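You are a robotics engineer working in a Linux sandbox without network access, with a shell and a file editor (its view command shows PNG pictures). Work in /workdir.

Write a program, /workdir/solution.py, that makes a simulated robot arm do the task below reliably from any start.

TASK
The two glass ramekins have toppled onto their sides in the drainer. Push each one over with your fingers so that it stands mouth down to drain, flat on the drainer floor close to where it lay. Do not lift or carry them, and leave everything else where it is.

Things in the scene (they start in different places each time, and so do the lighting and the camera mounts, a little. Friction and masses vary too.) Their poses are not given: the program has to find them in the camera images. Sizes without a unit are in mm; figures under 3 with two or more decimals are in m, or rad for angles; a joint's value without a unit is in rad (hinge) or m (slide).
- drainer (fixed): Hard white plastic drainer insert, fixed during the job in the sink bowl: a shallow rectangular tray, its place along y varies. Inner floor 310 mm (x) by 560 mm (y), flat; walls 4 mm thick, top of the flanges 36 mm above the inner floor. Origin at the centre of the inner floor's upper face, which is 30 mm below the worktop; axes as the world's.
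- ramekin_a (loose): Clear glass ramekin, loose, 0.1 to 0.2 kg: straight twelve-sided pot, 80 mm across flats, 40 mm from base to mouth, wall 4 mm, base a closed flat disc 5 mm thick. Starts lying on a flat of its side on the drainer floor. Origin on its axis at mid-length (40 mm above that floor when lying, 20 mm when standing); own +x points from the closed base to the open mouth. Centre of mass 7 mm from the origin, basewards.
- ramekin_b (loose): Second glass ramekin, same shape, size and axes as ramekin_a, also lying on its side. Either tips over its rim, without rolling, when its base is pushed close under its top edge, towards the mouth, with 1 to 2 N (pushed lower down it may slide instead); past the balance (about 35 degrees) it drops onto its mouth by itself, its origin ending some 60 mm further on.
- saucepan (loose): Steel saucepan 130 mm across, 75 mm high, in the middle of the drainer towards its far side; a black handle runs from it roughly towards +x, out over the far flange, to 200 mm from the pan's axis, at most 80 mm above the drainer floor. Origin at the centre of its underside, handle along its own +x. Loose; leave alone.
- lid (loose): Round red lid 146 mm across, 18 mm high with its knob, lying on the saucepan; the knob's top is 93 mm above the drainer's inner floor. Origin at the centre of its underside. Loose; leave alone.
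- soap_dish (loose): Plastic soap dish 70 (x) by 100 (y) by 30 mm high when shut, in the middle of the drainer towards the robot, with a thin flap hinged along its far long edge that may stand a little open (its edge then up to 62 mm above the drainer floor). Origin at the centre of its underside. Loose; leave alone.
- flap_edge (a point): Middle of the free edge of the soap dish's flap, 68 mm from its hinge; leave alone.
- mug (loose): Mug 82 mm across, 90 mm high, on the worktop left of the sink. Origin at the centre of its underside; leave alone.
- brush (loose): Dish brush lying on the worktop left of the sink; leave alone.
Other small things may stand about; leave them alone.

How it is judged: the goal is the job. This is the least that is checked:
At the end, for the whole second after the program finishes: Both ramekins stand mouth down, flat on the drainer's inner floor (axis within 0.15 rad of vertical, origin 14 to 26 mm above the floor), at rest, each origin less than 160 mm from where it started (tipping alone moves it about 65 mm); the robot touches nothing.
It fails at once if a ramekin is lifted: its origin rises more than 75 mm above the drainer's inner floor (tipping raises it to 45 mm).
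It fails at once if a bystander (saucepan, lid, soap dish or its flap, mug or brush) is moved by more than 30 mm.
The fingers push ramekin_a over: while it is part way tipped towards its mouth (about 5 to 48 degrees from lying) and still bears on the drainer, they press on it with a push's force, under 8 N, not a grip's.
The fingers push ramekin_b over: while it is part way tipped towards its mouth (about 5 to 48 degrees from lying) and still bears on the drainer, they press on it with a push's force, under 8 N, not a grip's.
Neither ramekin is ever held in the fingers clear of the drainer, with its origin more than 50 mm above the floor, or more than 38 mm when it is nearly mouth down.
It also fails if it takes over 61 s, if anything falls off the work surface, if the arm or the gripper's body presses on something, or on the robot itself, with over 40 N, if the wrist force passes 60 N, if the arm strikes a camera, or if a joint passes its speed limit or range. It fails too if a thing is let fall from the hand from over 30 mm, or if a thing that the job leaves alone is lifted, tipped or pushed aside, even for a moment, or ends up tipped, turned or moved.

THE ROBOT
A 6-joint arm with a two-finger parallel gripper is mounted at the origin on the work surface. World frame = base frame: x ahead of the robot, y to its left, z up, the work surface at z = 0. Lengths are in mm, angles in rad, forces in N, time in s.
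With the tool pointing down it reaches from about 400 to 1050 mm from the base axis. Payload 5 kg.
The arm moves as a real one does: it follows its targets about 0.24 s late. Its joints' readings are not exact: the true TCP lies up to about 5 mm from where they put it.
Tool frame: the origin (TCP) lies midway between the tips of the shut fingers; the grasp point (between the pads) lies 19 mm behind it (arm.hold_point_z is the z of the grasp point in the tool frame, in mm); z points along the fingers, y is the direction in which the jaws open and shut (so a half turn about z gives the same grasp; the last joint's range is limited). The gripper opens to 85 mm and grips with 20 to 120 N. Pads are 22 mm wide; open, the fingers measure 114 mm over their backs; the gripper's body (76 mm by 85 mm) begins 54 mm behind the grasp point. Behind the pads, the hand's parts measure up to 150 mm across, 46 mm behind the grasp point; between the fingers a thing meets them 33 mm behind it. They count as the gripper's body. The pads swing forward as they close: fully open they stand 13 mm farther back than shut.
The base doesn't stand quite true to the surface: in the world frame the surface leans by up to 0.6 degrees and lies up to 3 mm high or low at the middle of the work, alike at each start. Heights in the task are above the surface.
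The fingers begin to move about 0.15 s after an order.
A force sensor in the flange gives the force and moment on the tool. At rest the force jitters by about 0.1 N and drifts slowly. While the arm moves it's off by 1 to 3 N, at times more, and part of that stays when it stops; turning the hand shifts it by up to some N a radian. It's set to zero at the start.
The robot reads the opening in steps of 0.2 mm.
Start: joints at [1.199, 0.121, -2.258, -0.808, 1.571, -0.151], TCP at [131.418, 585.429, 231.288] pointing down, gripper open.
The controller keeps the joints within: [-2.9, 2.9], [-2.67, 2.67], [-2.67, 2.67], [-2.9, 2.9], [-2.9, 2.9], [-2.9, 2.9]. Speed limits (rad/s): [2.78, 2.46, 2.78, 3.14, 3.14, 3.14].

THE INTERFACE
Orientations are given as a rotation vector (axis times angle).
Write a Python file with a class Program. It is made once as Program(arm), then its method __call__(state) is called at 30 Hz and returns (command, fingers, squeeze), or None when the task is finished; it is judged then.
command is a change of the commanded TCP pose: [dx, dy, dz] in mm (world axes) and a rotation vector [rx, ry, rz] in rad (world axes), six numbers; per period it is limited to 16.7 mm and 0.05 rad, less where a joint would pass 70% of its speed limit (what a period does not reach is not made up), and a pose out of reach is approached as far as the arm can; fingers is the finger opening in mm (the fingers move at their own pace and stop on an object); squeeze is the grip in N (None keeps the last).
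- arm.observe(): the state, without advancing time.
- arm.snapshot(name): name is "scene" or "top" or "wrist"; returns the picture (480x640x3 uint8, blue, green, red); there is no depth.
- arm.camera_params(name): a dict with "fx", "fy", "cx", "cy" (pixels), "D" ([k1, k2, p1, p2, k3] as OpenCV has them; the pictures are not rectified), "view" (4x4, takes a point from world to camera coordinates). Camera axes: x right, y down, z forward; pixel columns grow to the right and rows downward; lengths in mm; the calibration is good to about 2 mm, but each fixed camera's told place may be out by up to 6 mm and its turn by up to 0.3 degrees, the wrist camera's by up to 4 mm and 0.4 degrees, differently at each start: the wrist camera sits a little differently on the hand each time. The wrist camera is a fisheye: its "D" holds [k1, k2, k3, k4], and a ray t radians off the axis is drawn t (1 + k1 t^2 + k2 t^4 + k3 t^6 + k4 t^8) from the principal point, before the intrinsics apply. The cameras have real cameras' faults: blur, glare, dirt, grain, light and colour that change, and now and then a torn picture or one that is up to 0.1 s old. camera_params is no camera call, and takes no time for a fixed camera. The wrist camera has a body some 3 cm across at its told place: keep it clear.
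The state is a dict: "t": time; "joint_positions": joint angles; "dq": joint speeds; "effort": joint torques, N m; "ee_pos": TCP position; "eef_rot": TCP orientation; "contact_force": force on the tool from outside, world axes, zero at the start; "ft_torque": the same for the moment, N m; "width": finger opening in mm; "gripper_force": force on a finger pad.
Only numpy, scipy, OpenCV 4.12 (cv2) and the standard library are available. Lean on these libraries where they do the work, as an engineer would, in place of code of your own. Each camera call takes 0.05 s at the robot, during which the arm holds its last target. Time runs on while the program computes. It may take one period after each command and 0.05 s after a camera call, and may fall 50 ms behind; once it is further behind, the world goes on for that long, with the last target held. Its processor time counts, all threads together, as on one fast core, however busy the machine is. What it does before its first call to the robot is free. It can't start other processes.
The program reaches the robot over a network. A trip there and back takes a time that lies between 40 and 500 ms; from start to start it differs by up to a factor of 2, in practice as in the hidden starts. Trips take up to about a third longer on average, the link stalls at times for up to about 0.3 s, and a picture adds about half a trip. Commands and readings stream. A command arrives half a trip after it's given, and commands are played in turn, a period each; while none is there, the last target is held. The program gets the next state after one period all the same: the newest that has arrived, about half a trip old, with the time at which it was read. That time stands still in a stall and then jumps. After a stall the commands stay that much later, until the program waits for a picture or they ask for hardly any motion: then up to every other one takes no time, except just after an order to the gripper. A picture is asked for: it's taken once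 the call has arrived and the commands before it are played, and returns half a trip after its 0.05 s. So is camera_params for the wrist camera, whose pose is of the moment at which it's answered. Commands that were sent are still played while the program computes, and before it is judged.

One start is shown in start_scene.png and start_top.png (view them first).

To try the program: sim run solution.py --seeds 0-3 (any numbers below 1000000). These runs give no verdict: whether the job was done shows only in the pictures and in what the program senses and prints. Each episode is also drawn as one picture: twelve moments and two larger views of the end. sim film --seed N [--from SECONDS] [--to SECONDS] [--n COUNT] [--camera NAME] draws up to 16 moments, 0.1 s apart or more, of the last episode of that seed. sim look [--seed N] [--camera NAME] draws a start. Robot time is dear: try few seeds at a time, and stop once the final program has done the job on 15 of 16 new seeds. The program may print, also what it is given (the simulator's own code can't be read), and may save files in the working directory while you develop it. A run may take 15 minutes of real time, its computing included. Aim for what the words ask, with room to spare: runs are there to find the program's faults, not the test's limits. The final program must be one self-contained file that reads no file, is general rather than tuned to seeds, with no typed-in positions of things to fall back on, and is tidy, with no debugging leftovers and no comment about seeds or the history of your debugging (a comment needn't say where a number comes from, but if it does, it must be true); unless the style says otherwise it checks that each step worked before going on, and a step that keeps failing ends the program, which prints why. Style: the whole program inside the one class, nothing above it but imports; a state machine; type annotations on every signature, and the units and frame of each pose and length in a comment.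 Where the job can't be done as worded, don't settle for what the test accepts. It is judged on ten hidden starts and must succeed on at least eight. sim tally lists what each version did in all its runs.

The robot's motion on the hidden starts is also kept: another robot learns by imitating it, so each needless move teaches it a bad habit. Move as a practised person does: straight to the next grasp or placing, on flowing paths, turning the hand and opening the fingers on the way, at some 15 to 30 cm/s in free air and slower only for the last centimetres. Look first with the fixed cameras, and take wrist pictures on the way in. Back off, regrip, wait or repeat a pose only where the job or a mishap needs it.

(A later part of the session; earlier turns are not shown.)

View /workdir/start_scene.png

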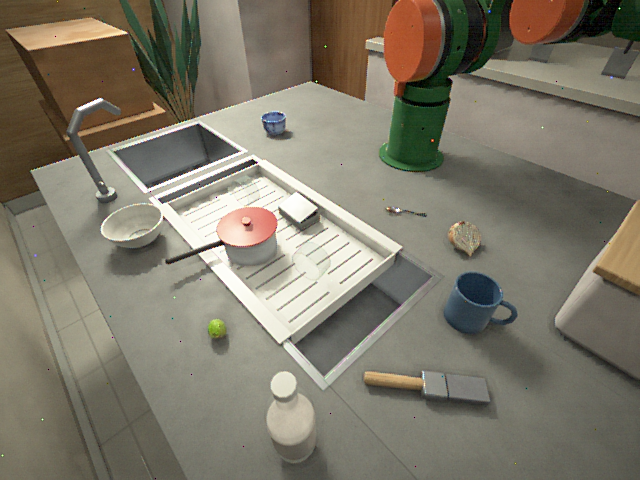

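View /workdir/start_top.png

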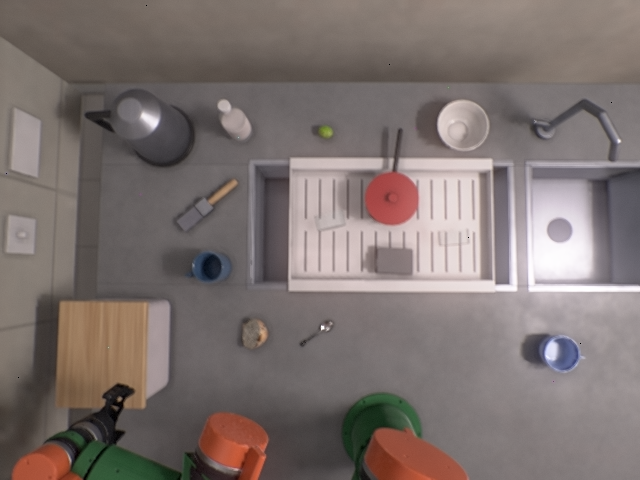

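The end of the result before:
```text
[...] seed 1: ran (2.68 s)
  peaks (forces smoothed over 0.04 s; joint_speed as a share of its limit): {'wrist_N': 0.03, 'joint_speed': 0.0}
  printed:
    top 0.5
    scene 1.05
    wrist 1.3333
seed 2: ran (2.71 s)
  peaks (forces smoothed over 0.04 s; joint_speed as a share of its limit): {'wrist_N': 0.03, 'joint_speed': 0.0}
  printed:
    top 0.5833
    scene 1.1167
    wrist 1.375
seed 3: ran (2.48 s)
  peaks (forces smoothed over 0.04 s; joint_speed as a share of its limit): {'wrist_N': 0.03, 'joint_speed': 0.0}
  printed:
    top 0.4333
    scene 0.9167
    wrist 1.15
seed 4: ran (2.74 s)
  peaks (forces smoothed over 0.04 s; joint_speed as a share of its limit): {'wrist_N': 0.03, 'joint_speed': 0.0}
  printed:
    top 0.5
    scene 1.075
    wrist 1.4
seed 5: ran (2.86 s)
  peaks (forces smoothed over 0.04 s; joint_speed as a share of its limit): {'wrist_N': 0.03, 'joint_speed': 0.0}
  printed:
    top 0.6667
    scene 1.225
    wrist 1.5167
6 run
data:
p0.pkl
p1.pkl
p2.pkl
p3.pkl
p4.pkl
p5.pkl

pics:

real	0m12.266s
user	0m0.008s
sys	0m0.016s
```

```bash
cd /workdir; cat > v.py <<'E'
import pickle,cv2,numpy as np
def rect(img,p,z,x0=330,x1=770,y0=-450,y1=450,s=1.0):
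    xs=np.arange(x1,x0,-1/s);ys=np.arange(y1,y0,-1/s)
    Y,X=np.meshgrid(ys,xs)
    P=np.stack([X,Y,np.full_like(X,z)],-1).reshape(-1,3)
    V=p['view'];K=np.array([[p['fx'],0,p['cx']],[0,p['fy'],p['cy']],[0,0,1]])
    uv=cv2.projectPoints(P@V[:3,:3].T+V[:3,3],np.zeros(3),np.zeros(3),K,p['D'])[0].reshape(*X.shape,2).astype(np.float32)
    return cv2.remap(img,uv[...,0],uv[...,1],cv2.INTER_CUBIC)
if __name__=='__main__':
  for g in range(2):
    rows=[]
    for k in range(3*g,3*g+3):
        d=pickle.load(open(f'data/p{k}.pkl','rb'))
        for n in ['top','scene']:
            V=d[n+'_p']['view'];print(n,-V[:3,:3].T@V[:3,3])
        rows.append(np.hstack([rect(d[n][0],d[n+'_p'],-30) for n in ['top','scene']]))
    cv2.imwrite(f'o{g}.png',np.vstack(rows))
  cv2.imwrite('w.png',d['wrist'][0])
E
python3 v.py
```

View /workdir/o0.png

View /workdir/o1.png

View /workdir/w.png

```text
top [ 437.54095236  132.58788449 1178.70773106]
scene [911.50676905 556.33456225 572.790378  ]
top [ 444.71243473  143.29031539 1205.94096093]
scene [929.93448162 547.06374343 559.67720085]
top [ 430.64224707  159.2877223  1207.38137135]
scene [930.09448302 563.89368457 557.49657805]
top [ 419.32065241  142.82003325 1200.57637165]
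scene [914.41347633 532.70105144 535.92631587]
top [ 421.8772235   130.49165062 1201.61374782]
scene [926.60411434 572.05478543 559.80657374]
top [ 431.00785578  154.0747316  1190.25056364]
scene [917.84531697 543.42398574 560.10830257]
```

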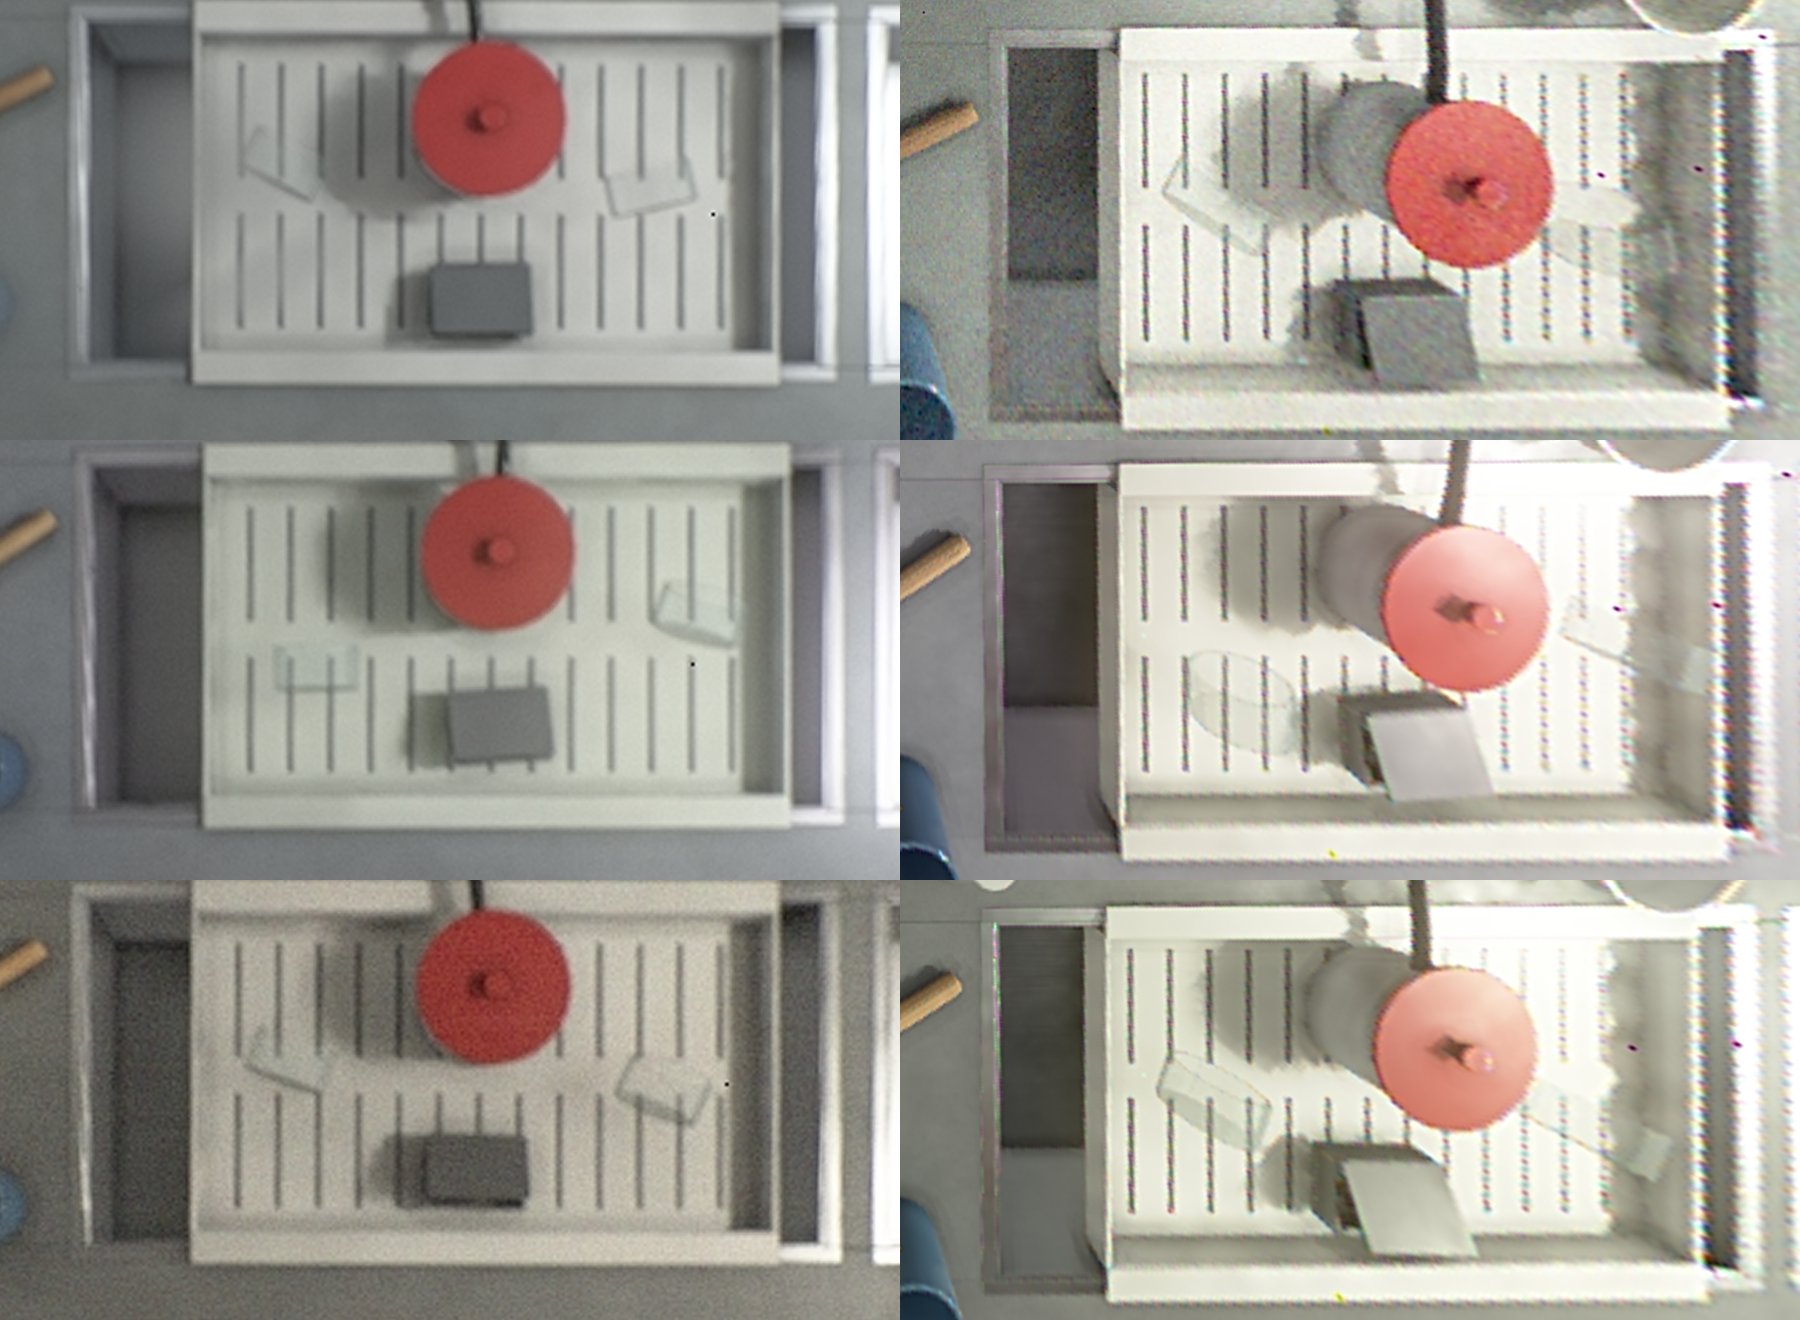

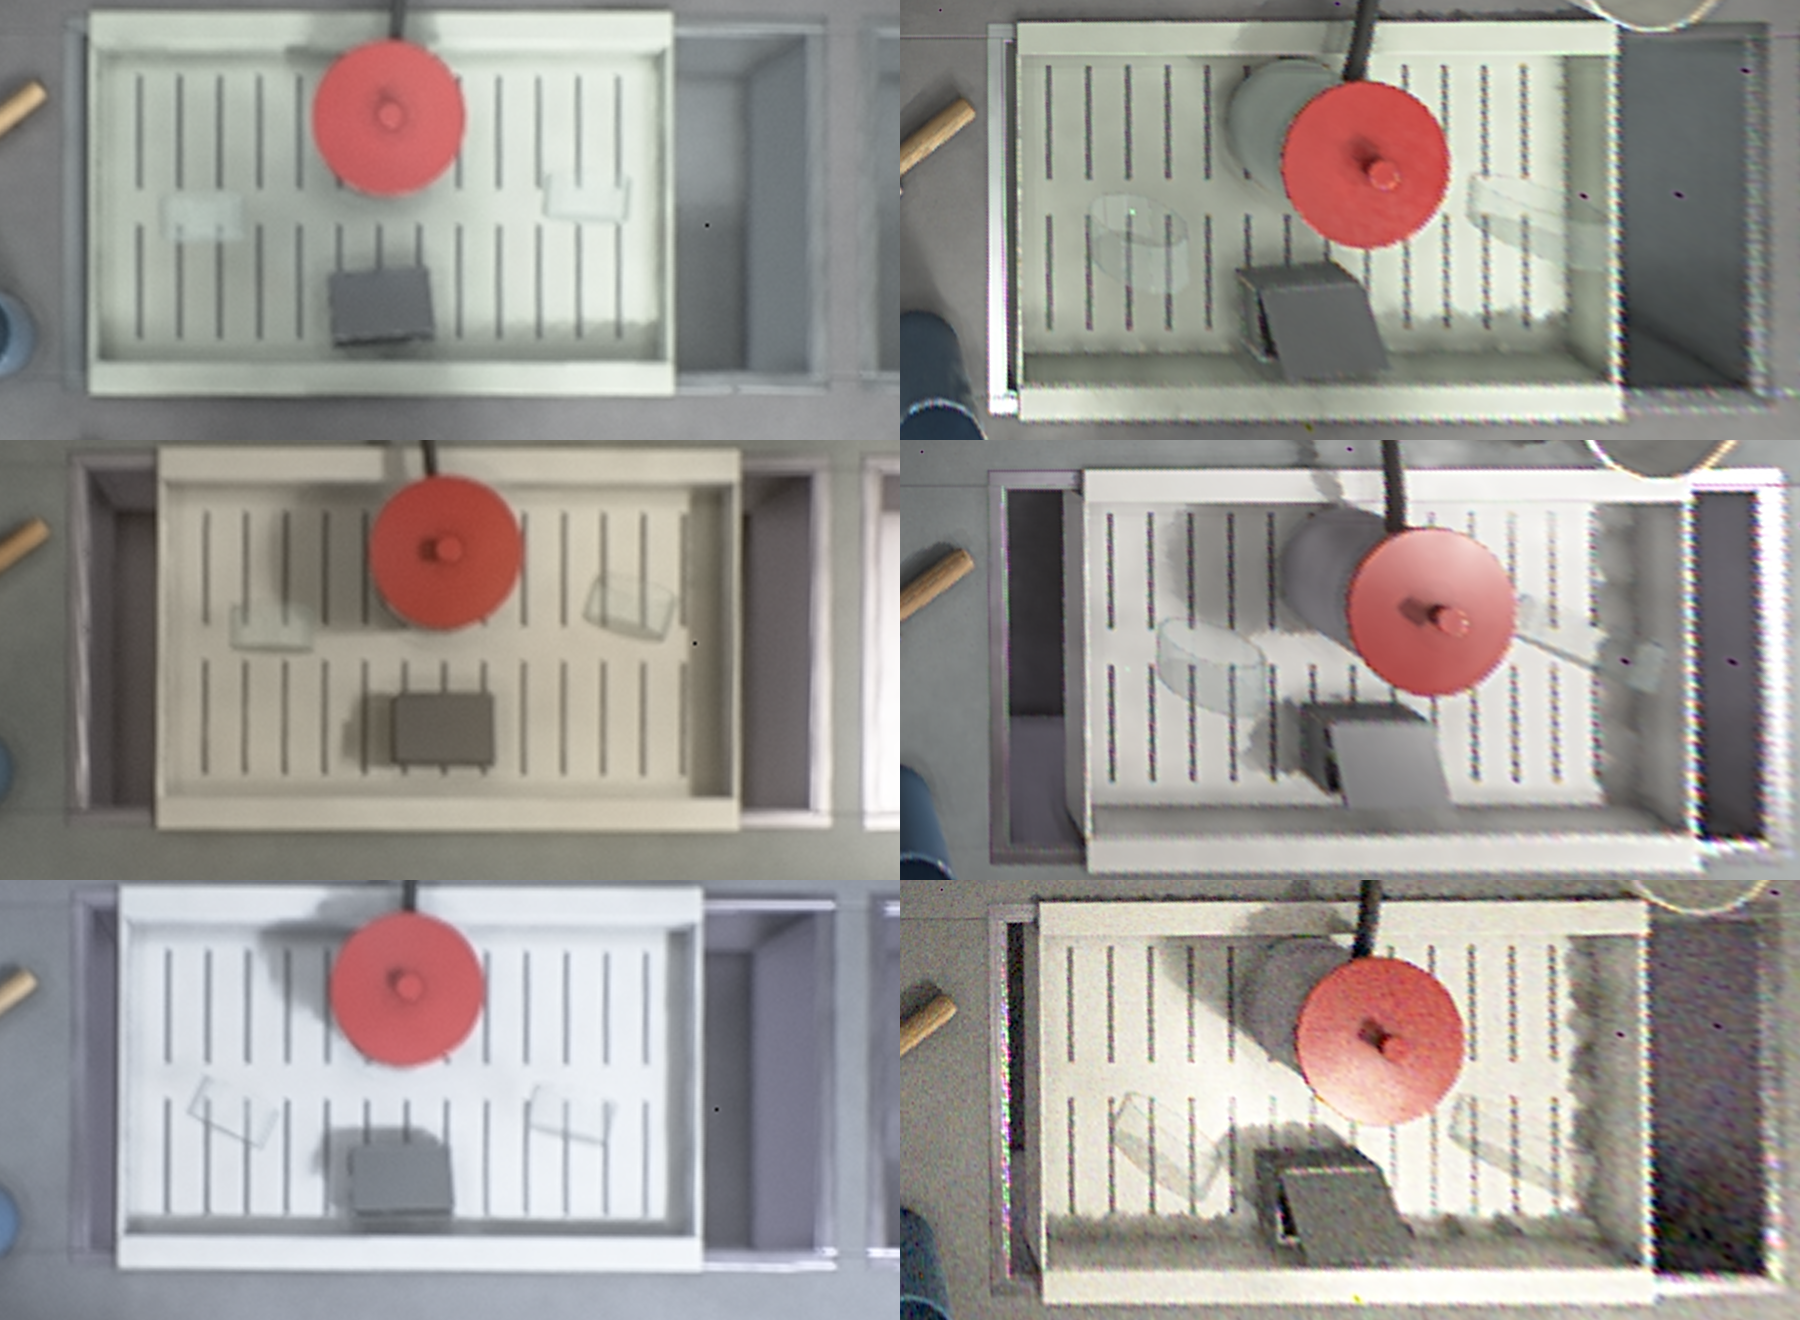

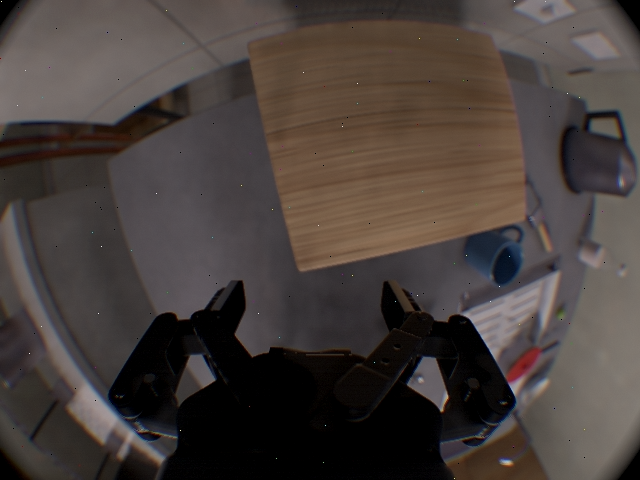

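```bash
cd /workdir; mkdir -p d2; cat > probe2.py <<'E'
import numpy as np, cv2, pickle, time, os
from scipy.spatial.transform import Rotation as R
class Program:
    def __init__(s, arm):
        s.arm=arm; s.st=arm.observe(); s.g=s.run()
        s.p=s.st['ee_pos'].copy(); s.r=R.from_rotvec(s.st['eef_rot'])
    def move(s,p,yaw,v=250):
        p=np.array(p,float);r=R.from_euler('z',yaw)*R.from_euler('x',np.pi)
        dp=p-s.p; dr=(r*s.r.inv()).as_rotvec()
        n=int(30*max(1.5*np.linalg.norm(dp)/v,1.5*np.linalg.norm(dr)/1.0,.4))
        u=np.linspace(0,1,n+1);u=np.diff(3*u*u-2*u**3)
        for a in u: yield np.r_[dp*a,dr*a]
        s.p=p;s.r=r
    def snap(s):
        for _ in range(15): yield np.zeros(6)
        im=[s.arm.snapshot('wrist') for _ in range(2)]
        s.d['w'].append((im,s.arm.camera_params('wrist'),s.arm.observe()))
        print(s.p,s.arm.observe()['ee_pos'],s.arm.observe()['joint_positions'])
    def run(s):
        arm=s.arm; d=s.d={'w':[],'state':s.st,'wrist_p':arm.camera_params('wrist')}
        for n in ['top','scene']:
            d[n]=[arm.snapshot(n) for _ in range(3)]; d[n+'_p']=arm.camera_params(n)
        im=d['top'][0].astype(int);m=((im[...,2]-im[...,1])>60).astype(np.uint8);m[300:]=0
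        n,l,stt,c=cv2.connectedComponentsWithStats(m);c=c[1+np.argmax(stt[1:,4])]
        p=d['top_p'];V=p['view'];o=-V[:3,:3].T@V[:3,3];ray=V[:3,:3].T@[(c[0]-p['cx'])/p['fx'],(c[1]-p['cy'])/p['fy'],1]
        y=(o+ray*(50-o[2])/ray[2])[1]
        yield from s.move([400,350,260],.5)
        for sg in (1,-1):
            for q in ([440,y+sg*185,150],[500,y+sg*185,110],[560,y+sg*185,90]):
                yield from s.move(q,0); yield from s.snap()
            yield from s.move([520,y+sg*185,150],0)
        pickle.dump(d,open('/workdir/d2/p%d.pkl'%len(os.listdir('/workdir/d2')),'wb'))
    def __call__(s,st):
        s.st=st
        c=next(s.g,None)
        return None if c is None else (c,4,20)
E
time sim run probe2.py --seeds 0-3; cat > v2.py <<'E'
import pickle,cv2,numpy as np,sys
for k in range(4):
    d=pickle.load(open(f'd2/p{k}.pkl','rb'))
    ims=[w[0][0] for w in d['w']]
    cv2.imwrite(f'o{k}.png',np.vstack([np.hstack(ims[:3]),np.hstack(ims[3:])]))
E
python3 v2.py
```

View /workdir/o0.png

View /workdir/o3.png

```text
seed 0: ran (15.62 s)
  peaks (forces smoothed over 0.04 s; joint_speed as a share of its limit): {'wrist_N': 1.33, 'joint_speed': 0.32}
  printed:
    [440.         157.51527967 150.        ] [440.16733129 158.15001917 150.75214088] [ 0.15078804  0.09763004 -2.6450022  -1.17329241  1.57051455  0.15026155]
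    [500.         157.51527967 110.        ] [500.14388959 157.97762394 111.45385534] [ 0.13304394  0.35203093 -2.50694704 -1.290695    1.57052227  0.13306549]
    [560.         157.51527967  90.        ] [560.13249402 157.8925316   91.22045066] [ 0.1191547   0.48517171 -2.35401796 -1.27046312  1.5703143   0.11910308]
    [ 440.         -212.48472033  150.        ] [ 440.18359321 -211.89104597  150.52272803] [-0.63478998  0.1384466  -2.59252905 -1.1611358   1.57130898 -0.63513253]
    [ 500.         -212.48472033  110.        ] [ 500.12213826 -212.36058245  111.39481551] [-0.56874416  0.37399251 -2.45818202 -1.26370126  1.57132579 -0.56847101]
    [ 560.         -212.48472033   90.        ] [ 560.104905   -212.28203654   91.24222851] [-0.51380982  0.50284137 -2.3090376  -1.24313657  1.57131032 -0.5135316 ]
seed 1: ran (16.22 s)
  peaks (forces smoothed over 0.04 s; joint_speed as a share of its limit): {'wrist_N': 1.32, 'joint_speed': 0.33}
  printed:
    [440.         252.01221059 150.        ] [440.18642131 252.53688796 150.75610127] [ 0.34223425  0.17251319 -2.54457979 -1.14763802  1.57022737  0.34190508]
    [500.         252.01221059 110.        ] [499.8759752  252.35672816 110.61156301] [ 0.30578734  0.39560159 -2.41388091 -1.2395797   1.57021437  0.30573657]
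    [560.         252.01221059  90.        ] [559.94271391 252.37140819  90.67799634] [ 0.27610221  0.52050448 -2.26764061 -1.21841298  1.57022752  0.27601328]
    [ 440.         -117.98778941  150.        ] [ 441.3883136  -117.71827069  150.75936963] [-0.45967017  0.07432076 -2.67142595 -1.17514004  1.57090026 -0.45981172]
    [ 500.         -117.98778941  110.        ] [ 501.16540311 -117.8279943   110.84920846] [-0.4072702   0.34156313 -2.53047989 -1.30138812  1.5708976  -0.40716739]
    [ 560.         -117.98778941   90.        ] [ 561.1840966  -117.81501597   90.86798042] [-0.36511309  0.47650951 -2.3754572  -1.28138866  1.57090214 -0.36498296]
seed 2: ran (16.47 s)
  peaks (forces smoothed over 0.04 s; joint_speed as a share of its limit): {'wrist_N': 1.32, 'joint_speed': 0.32}
  printed:
    [440.         155.06722476 150.        ] [440.1430831  155.5942399  150.60600262] [ 0.14527979  0.09633453 -2.64707505 -1.17378429  1.5705196   0.1449575 ]
    [500.         155.06722476 110.        ] [499.94060174 155.46546367 110.82892625] [ 0.1282707   0.35253355 -2.5086897  -1.29179647  1.5705209   0.12830033]
    [560.         155.06722476  90.        ] [559.99325747 155.40232517  90.78770103] [ 0.11487809  0.48531346 -2.35564574 -1.27150341  1.57031467  0.114857  ]
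    [ 440.         -214.93277524  150.        ] [ 440.19048987 -214.34422401  150.52127481] [-0.6388932   0.1404524  -2.58980769 -1.1604058   1.57132601 -0.63921803]
    [ 500.         -214.93277524  110.        ] [ 499.9281914  -214.58455785  110.71680228] [-0.57243743  0.37644805 -2.45563098 -1.26238063  1.57134134 -0.57225542]
    [ 560.         -214.93277524   90.        ] [ 559.97009345 -214.5763136    90.75418759] [-0.51729891  0.50462232 -2.30663948 -1.24169201  1.57133037 -0.51710397]
seed 3: ran (15.92 s)
  peaks (forces smoothed over 0.04 s; joint_speed as a share of its limit): {'wrist_N': 1.32, 'joint_speed': 0.32}
  printed:
    [440.         150.01986893 150.        ] [440.16161324 150.57200886 150.66794303] [ 0.13447896  0.0928696  -2.65119777 -1.17456318  1.57035717  0.13403858]
    [500.         150.01986893 110.        ] [500.02581753 150.40438292 111.03922556] [ 0.11856709  0.35041195 -2.51251419 -1.29389046  1.57036712  0.11860239]
    [560.         150.01986893  90.        ] [560.06714979 150.39376948  91.0159094 ] [ 0.10616633  0.48353421 -2.35919817 -1.27366515  1.57035735  0.10612892]
    [ 440.         -219.98013107  150.        ] [ 440.16219247 -219.4537043   150.50960331] [-0.64740262  0.14464816 -2.58416011 -1.15893762  1.57131992 -0.64760323]
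    [ 500.         -219.98013107  110.        ] [ 500.02287159 -219.74285907  111.08605658] [-0.58037981  0.37806436 -2.4504597  -1.25947225  1.57132494 -0.58014366]
    [ 560.         -219.98013107   90.        ] [ 560.15099078 -219.79615567   91.36431923] [-0.52477448  0.50551353 -2.30186559 -1.23884041  1.5713402  -0.52449882]
seed 0 drawn, picture: /workdir/pics/film_10_0.png
seed 1 drawn, picture: /workdir/pics/film_10_1.png
seed 2 drawn, picture: /workdir/pics/film_10_2.png
seed 3 drawn, picture: /workdir/pics/film_10_3.png
4 run

real	0m23.191s
user	0m0.020s
sys	0m0.008s
```

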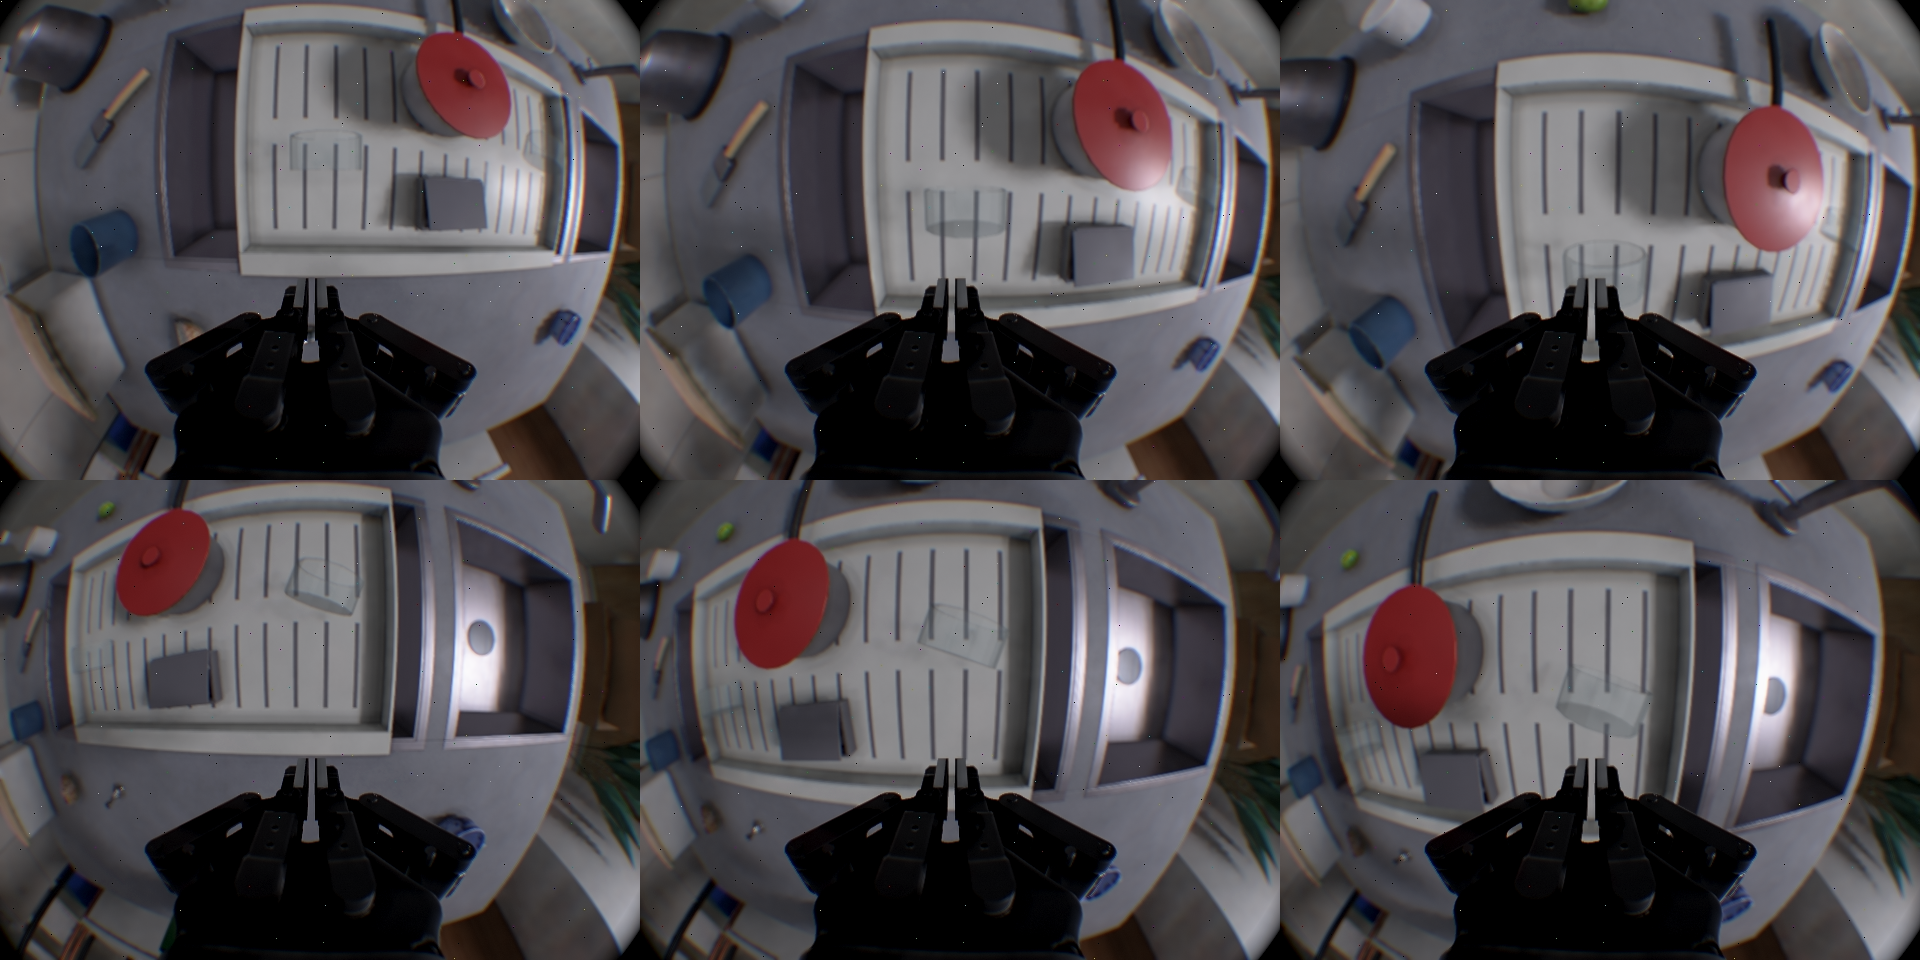

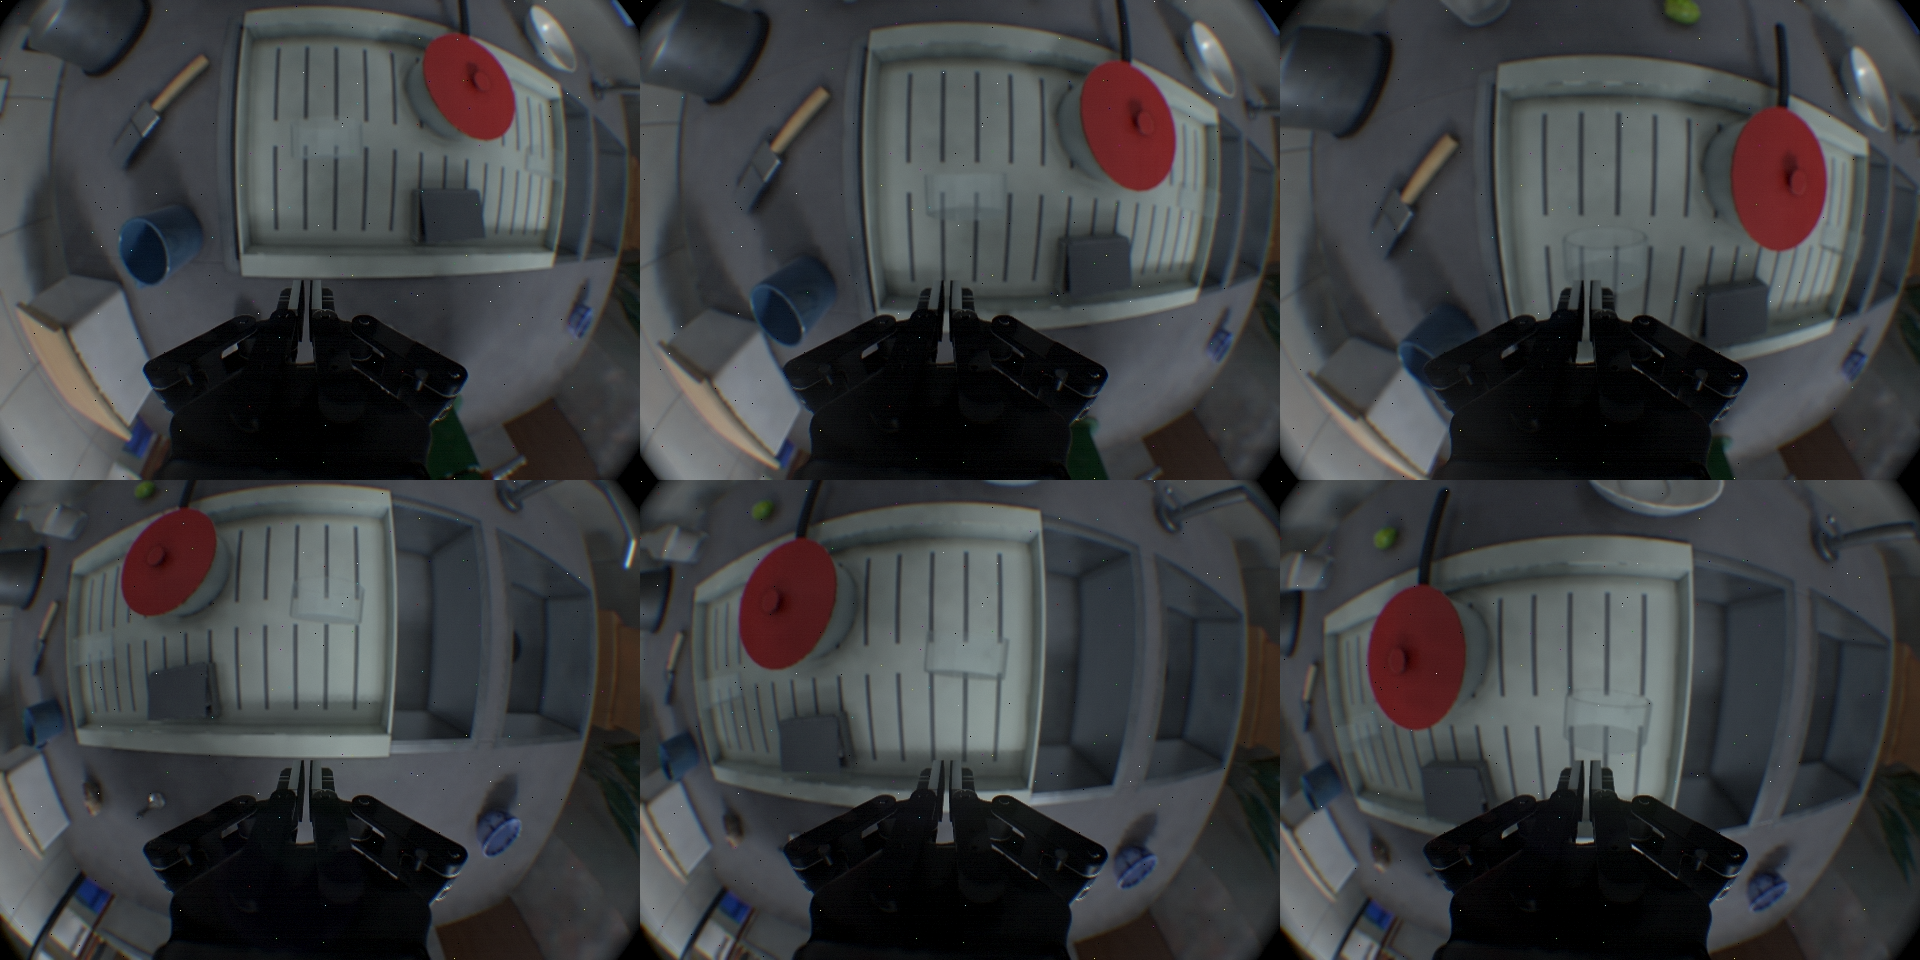

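```bash
cd /workdir; cat > v3.py <<'E'
import pickle,cv2,numpy as np,sys
for g in range(2):
  rows=[]
  for k in range(2*g,2*g+2):
    d=pickle.load(open(f'd2/p{k}.pkl','rb'))
    for side in (0,3):
      r=[]
      for j,(y0) in enumerate((70,120,180)):
        im=np.mean([cv2.medianBlur(i,3) for i in d['w'][side+j][0]],0)[y0:y0+120,240:400]
        m=np.median(im,(0,1));im=np.clip((im/m-1)*500+150,0,255).astype(np.uint8)
        r.append(cv2.resize(im,None,fx=3.3,fy=3.3,interpolation=cv2.INTER_CUBIC))
      rows.append(np.hstack(r))
  cv2.imwrite(f'o{g}.png',np.vstack(rows))
E
python3 v3.py
```

View /workdir/o0.png

View /workdir/o1.png

View /workdir/pics/film_10_0.png

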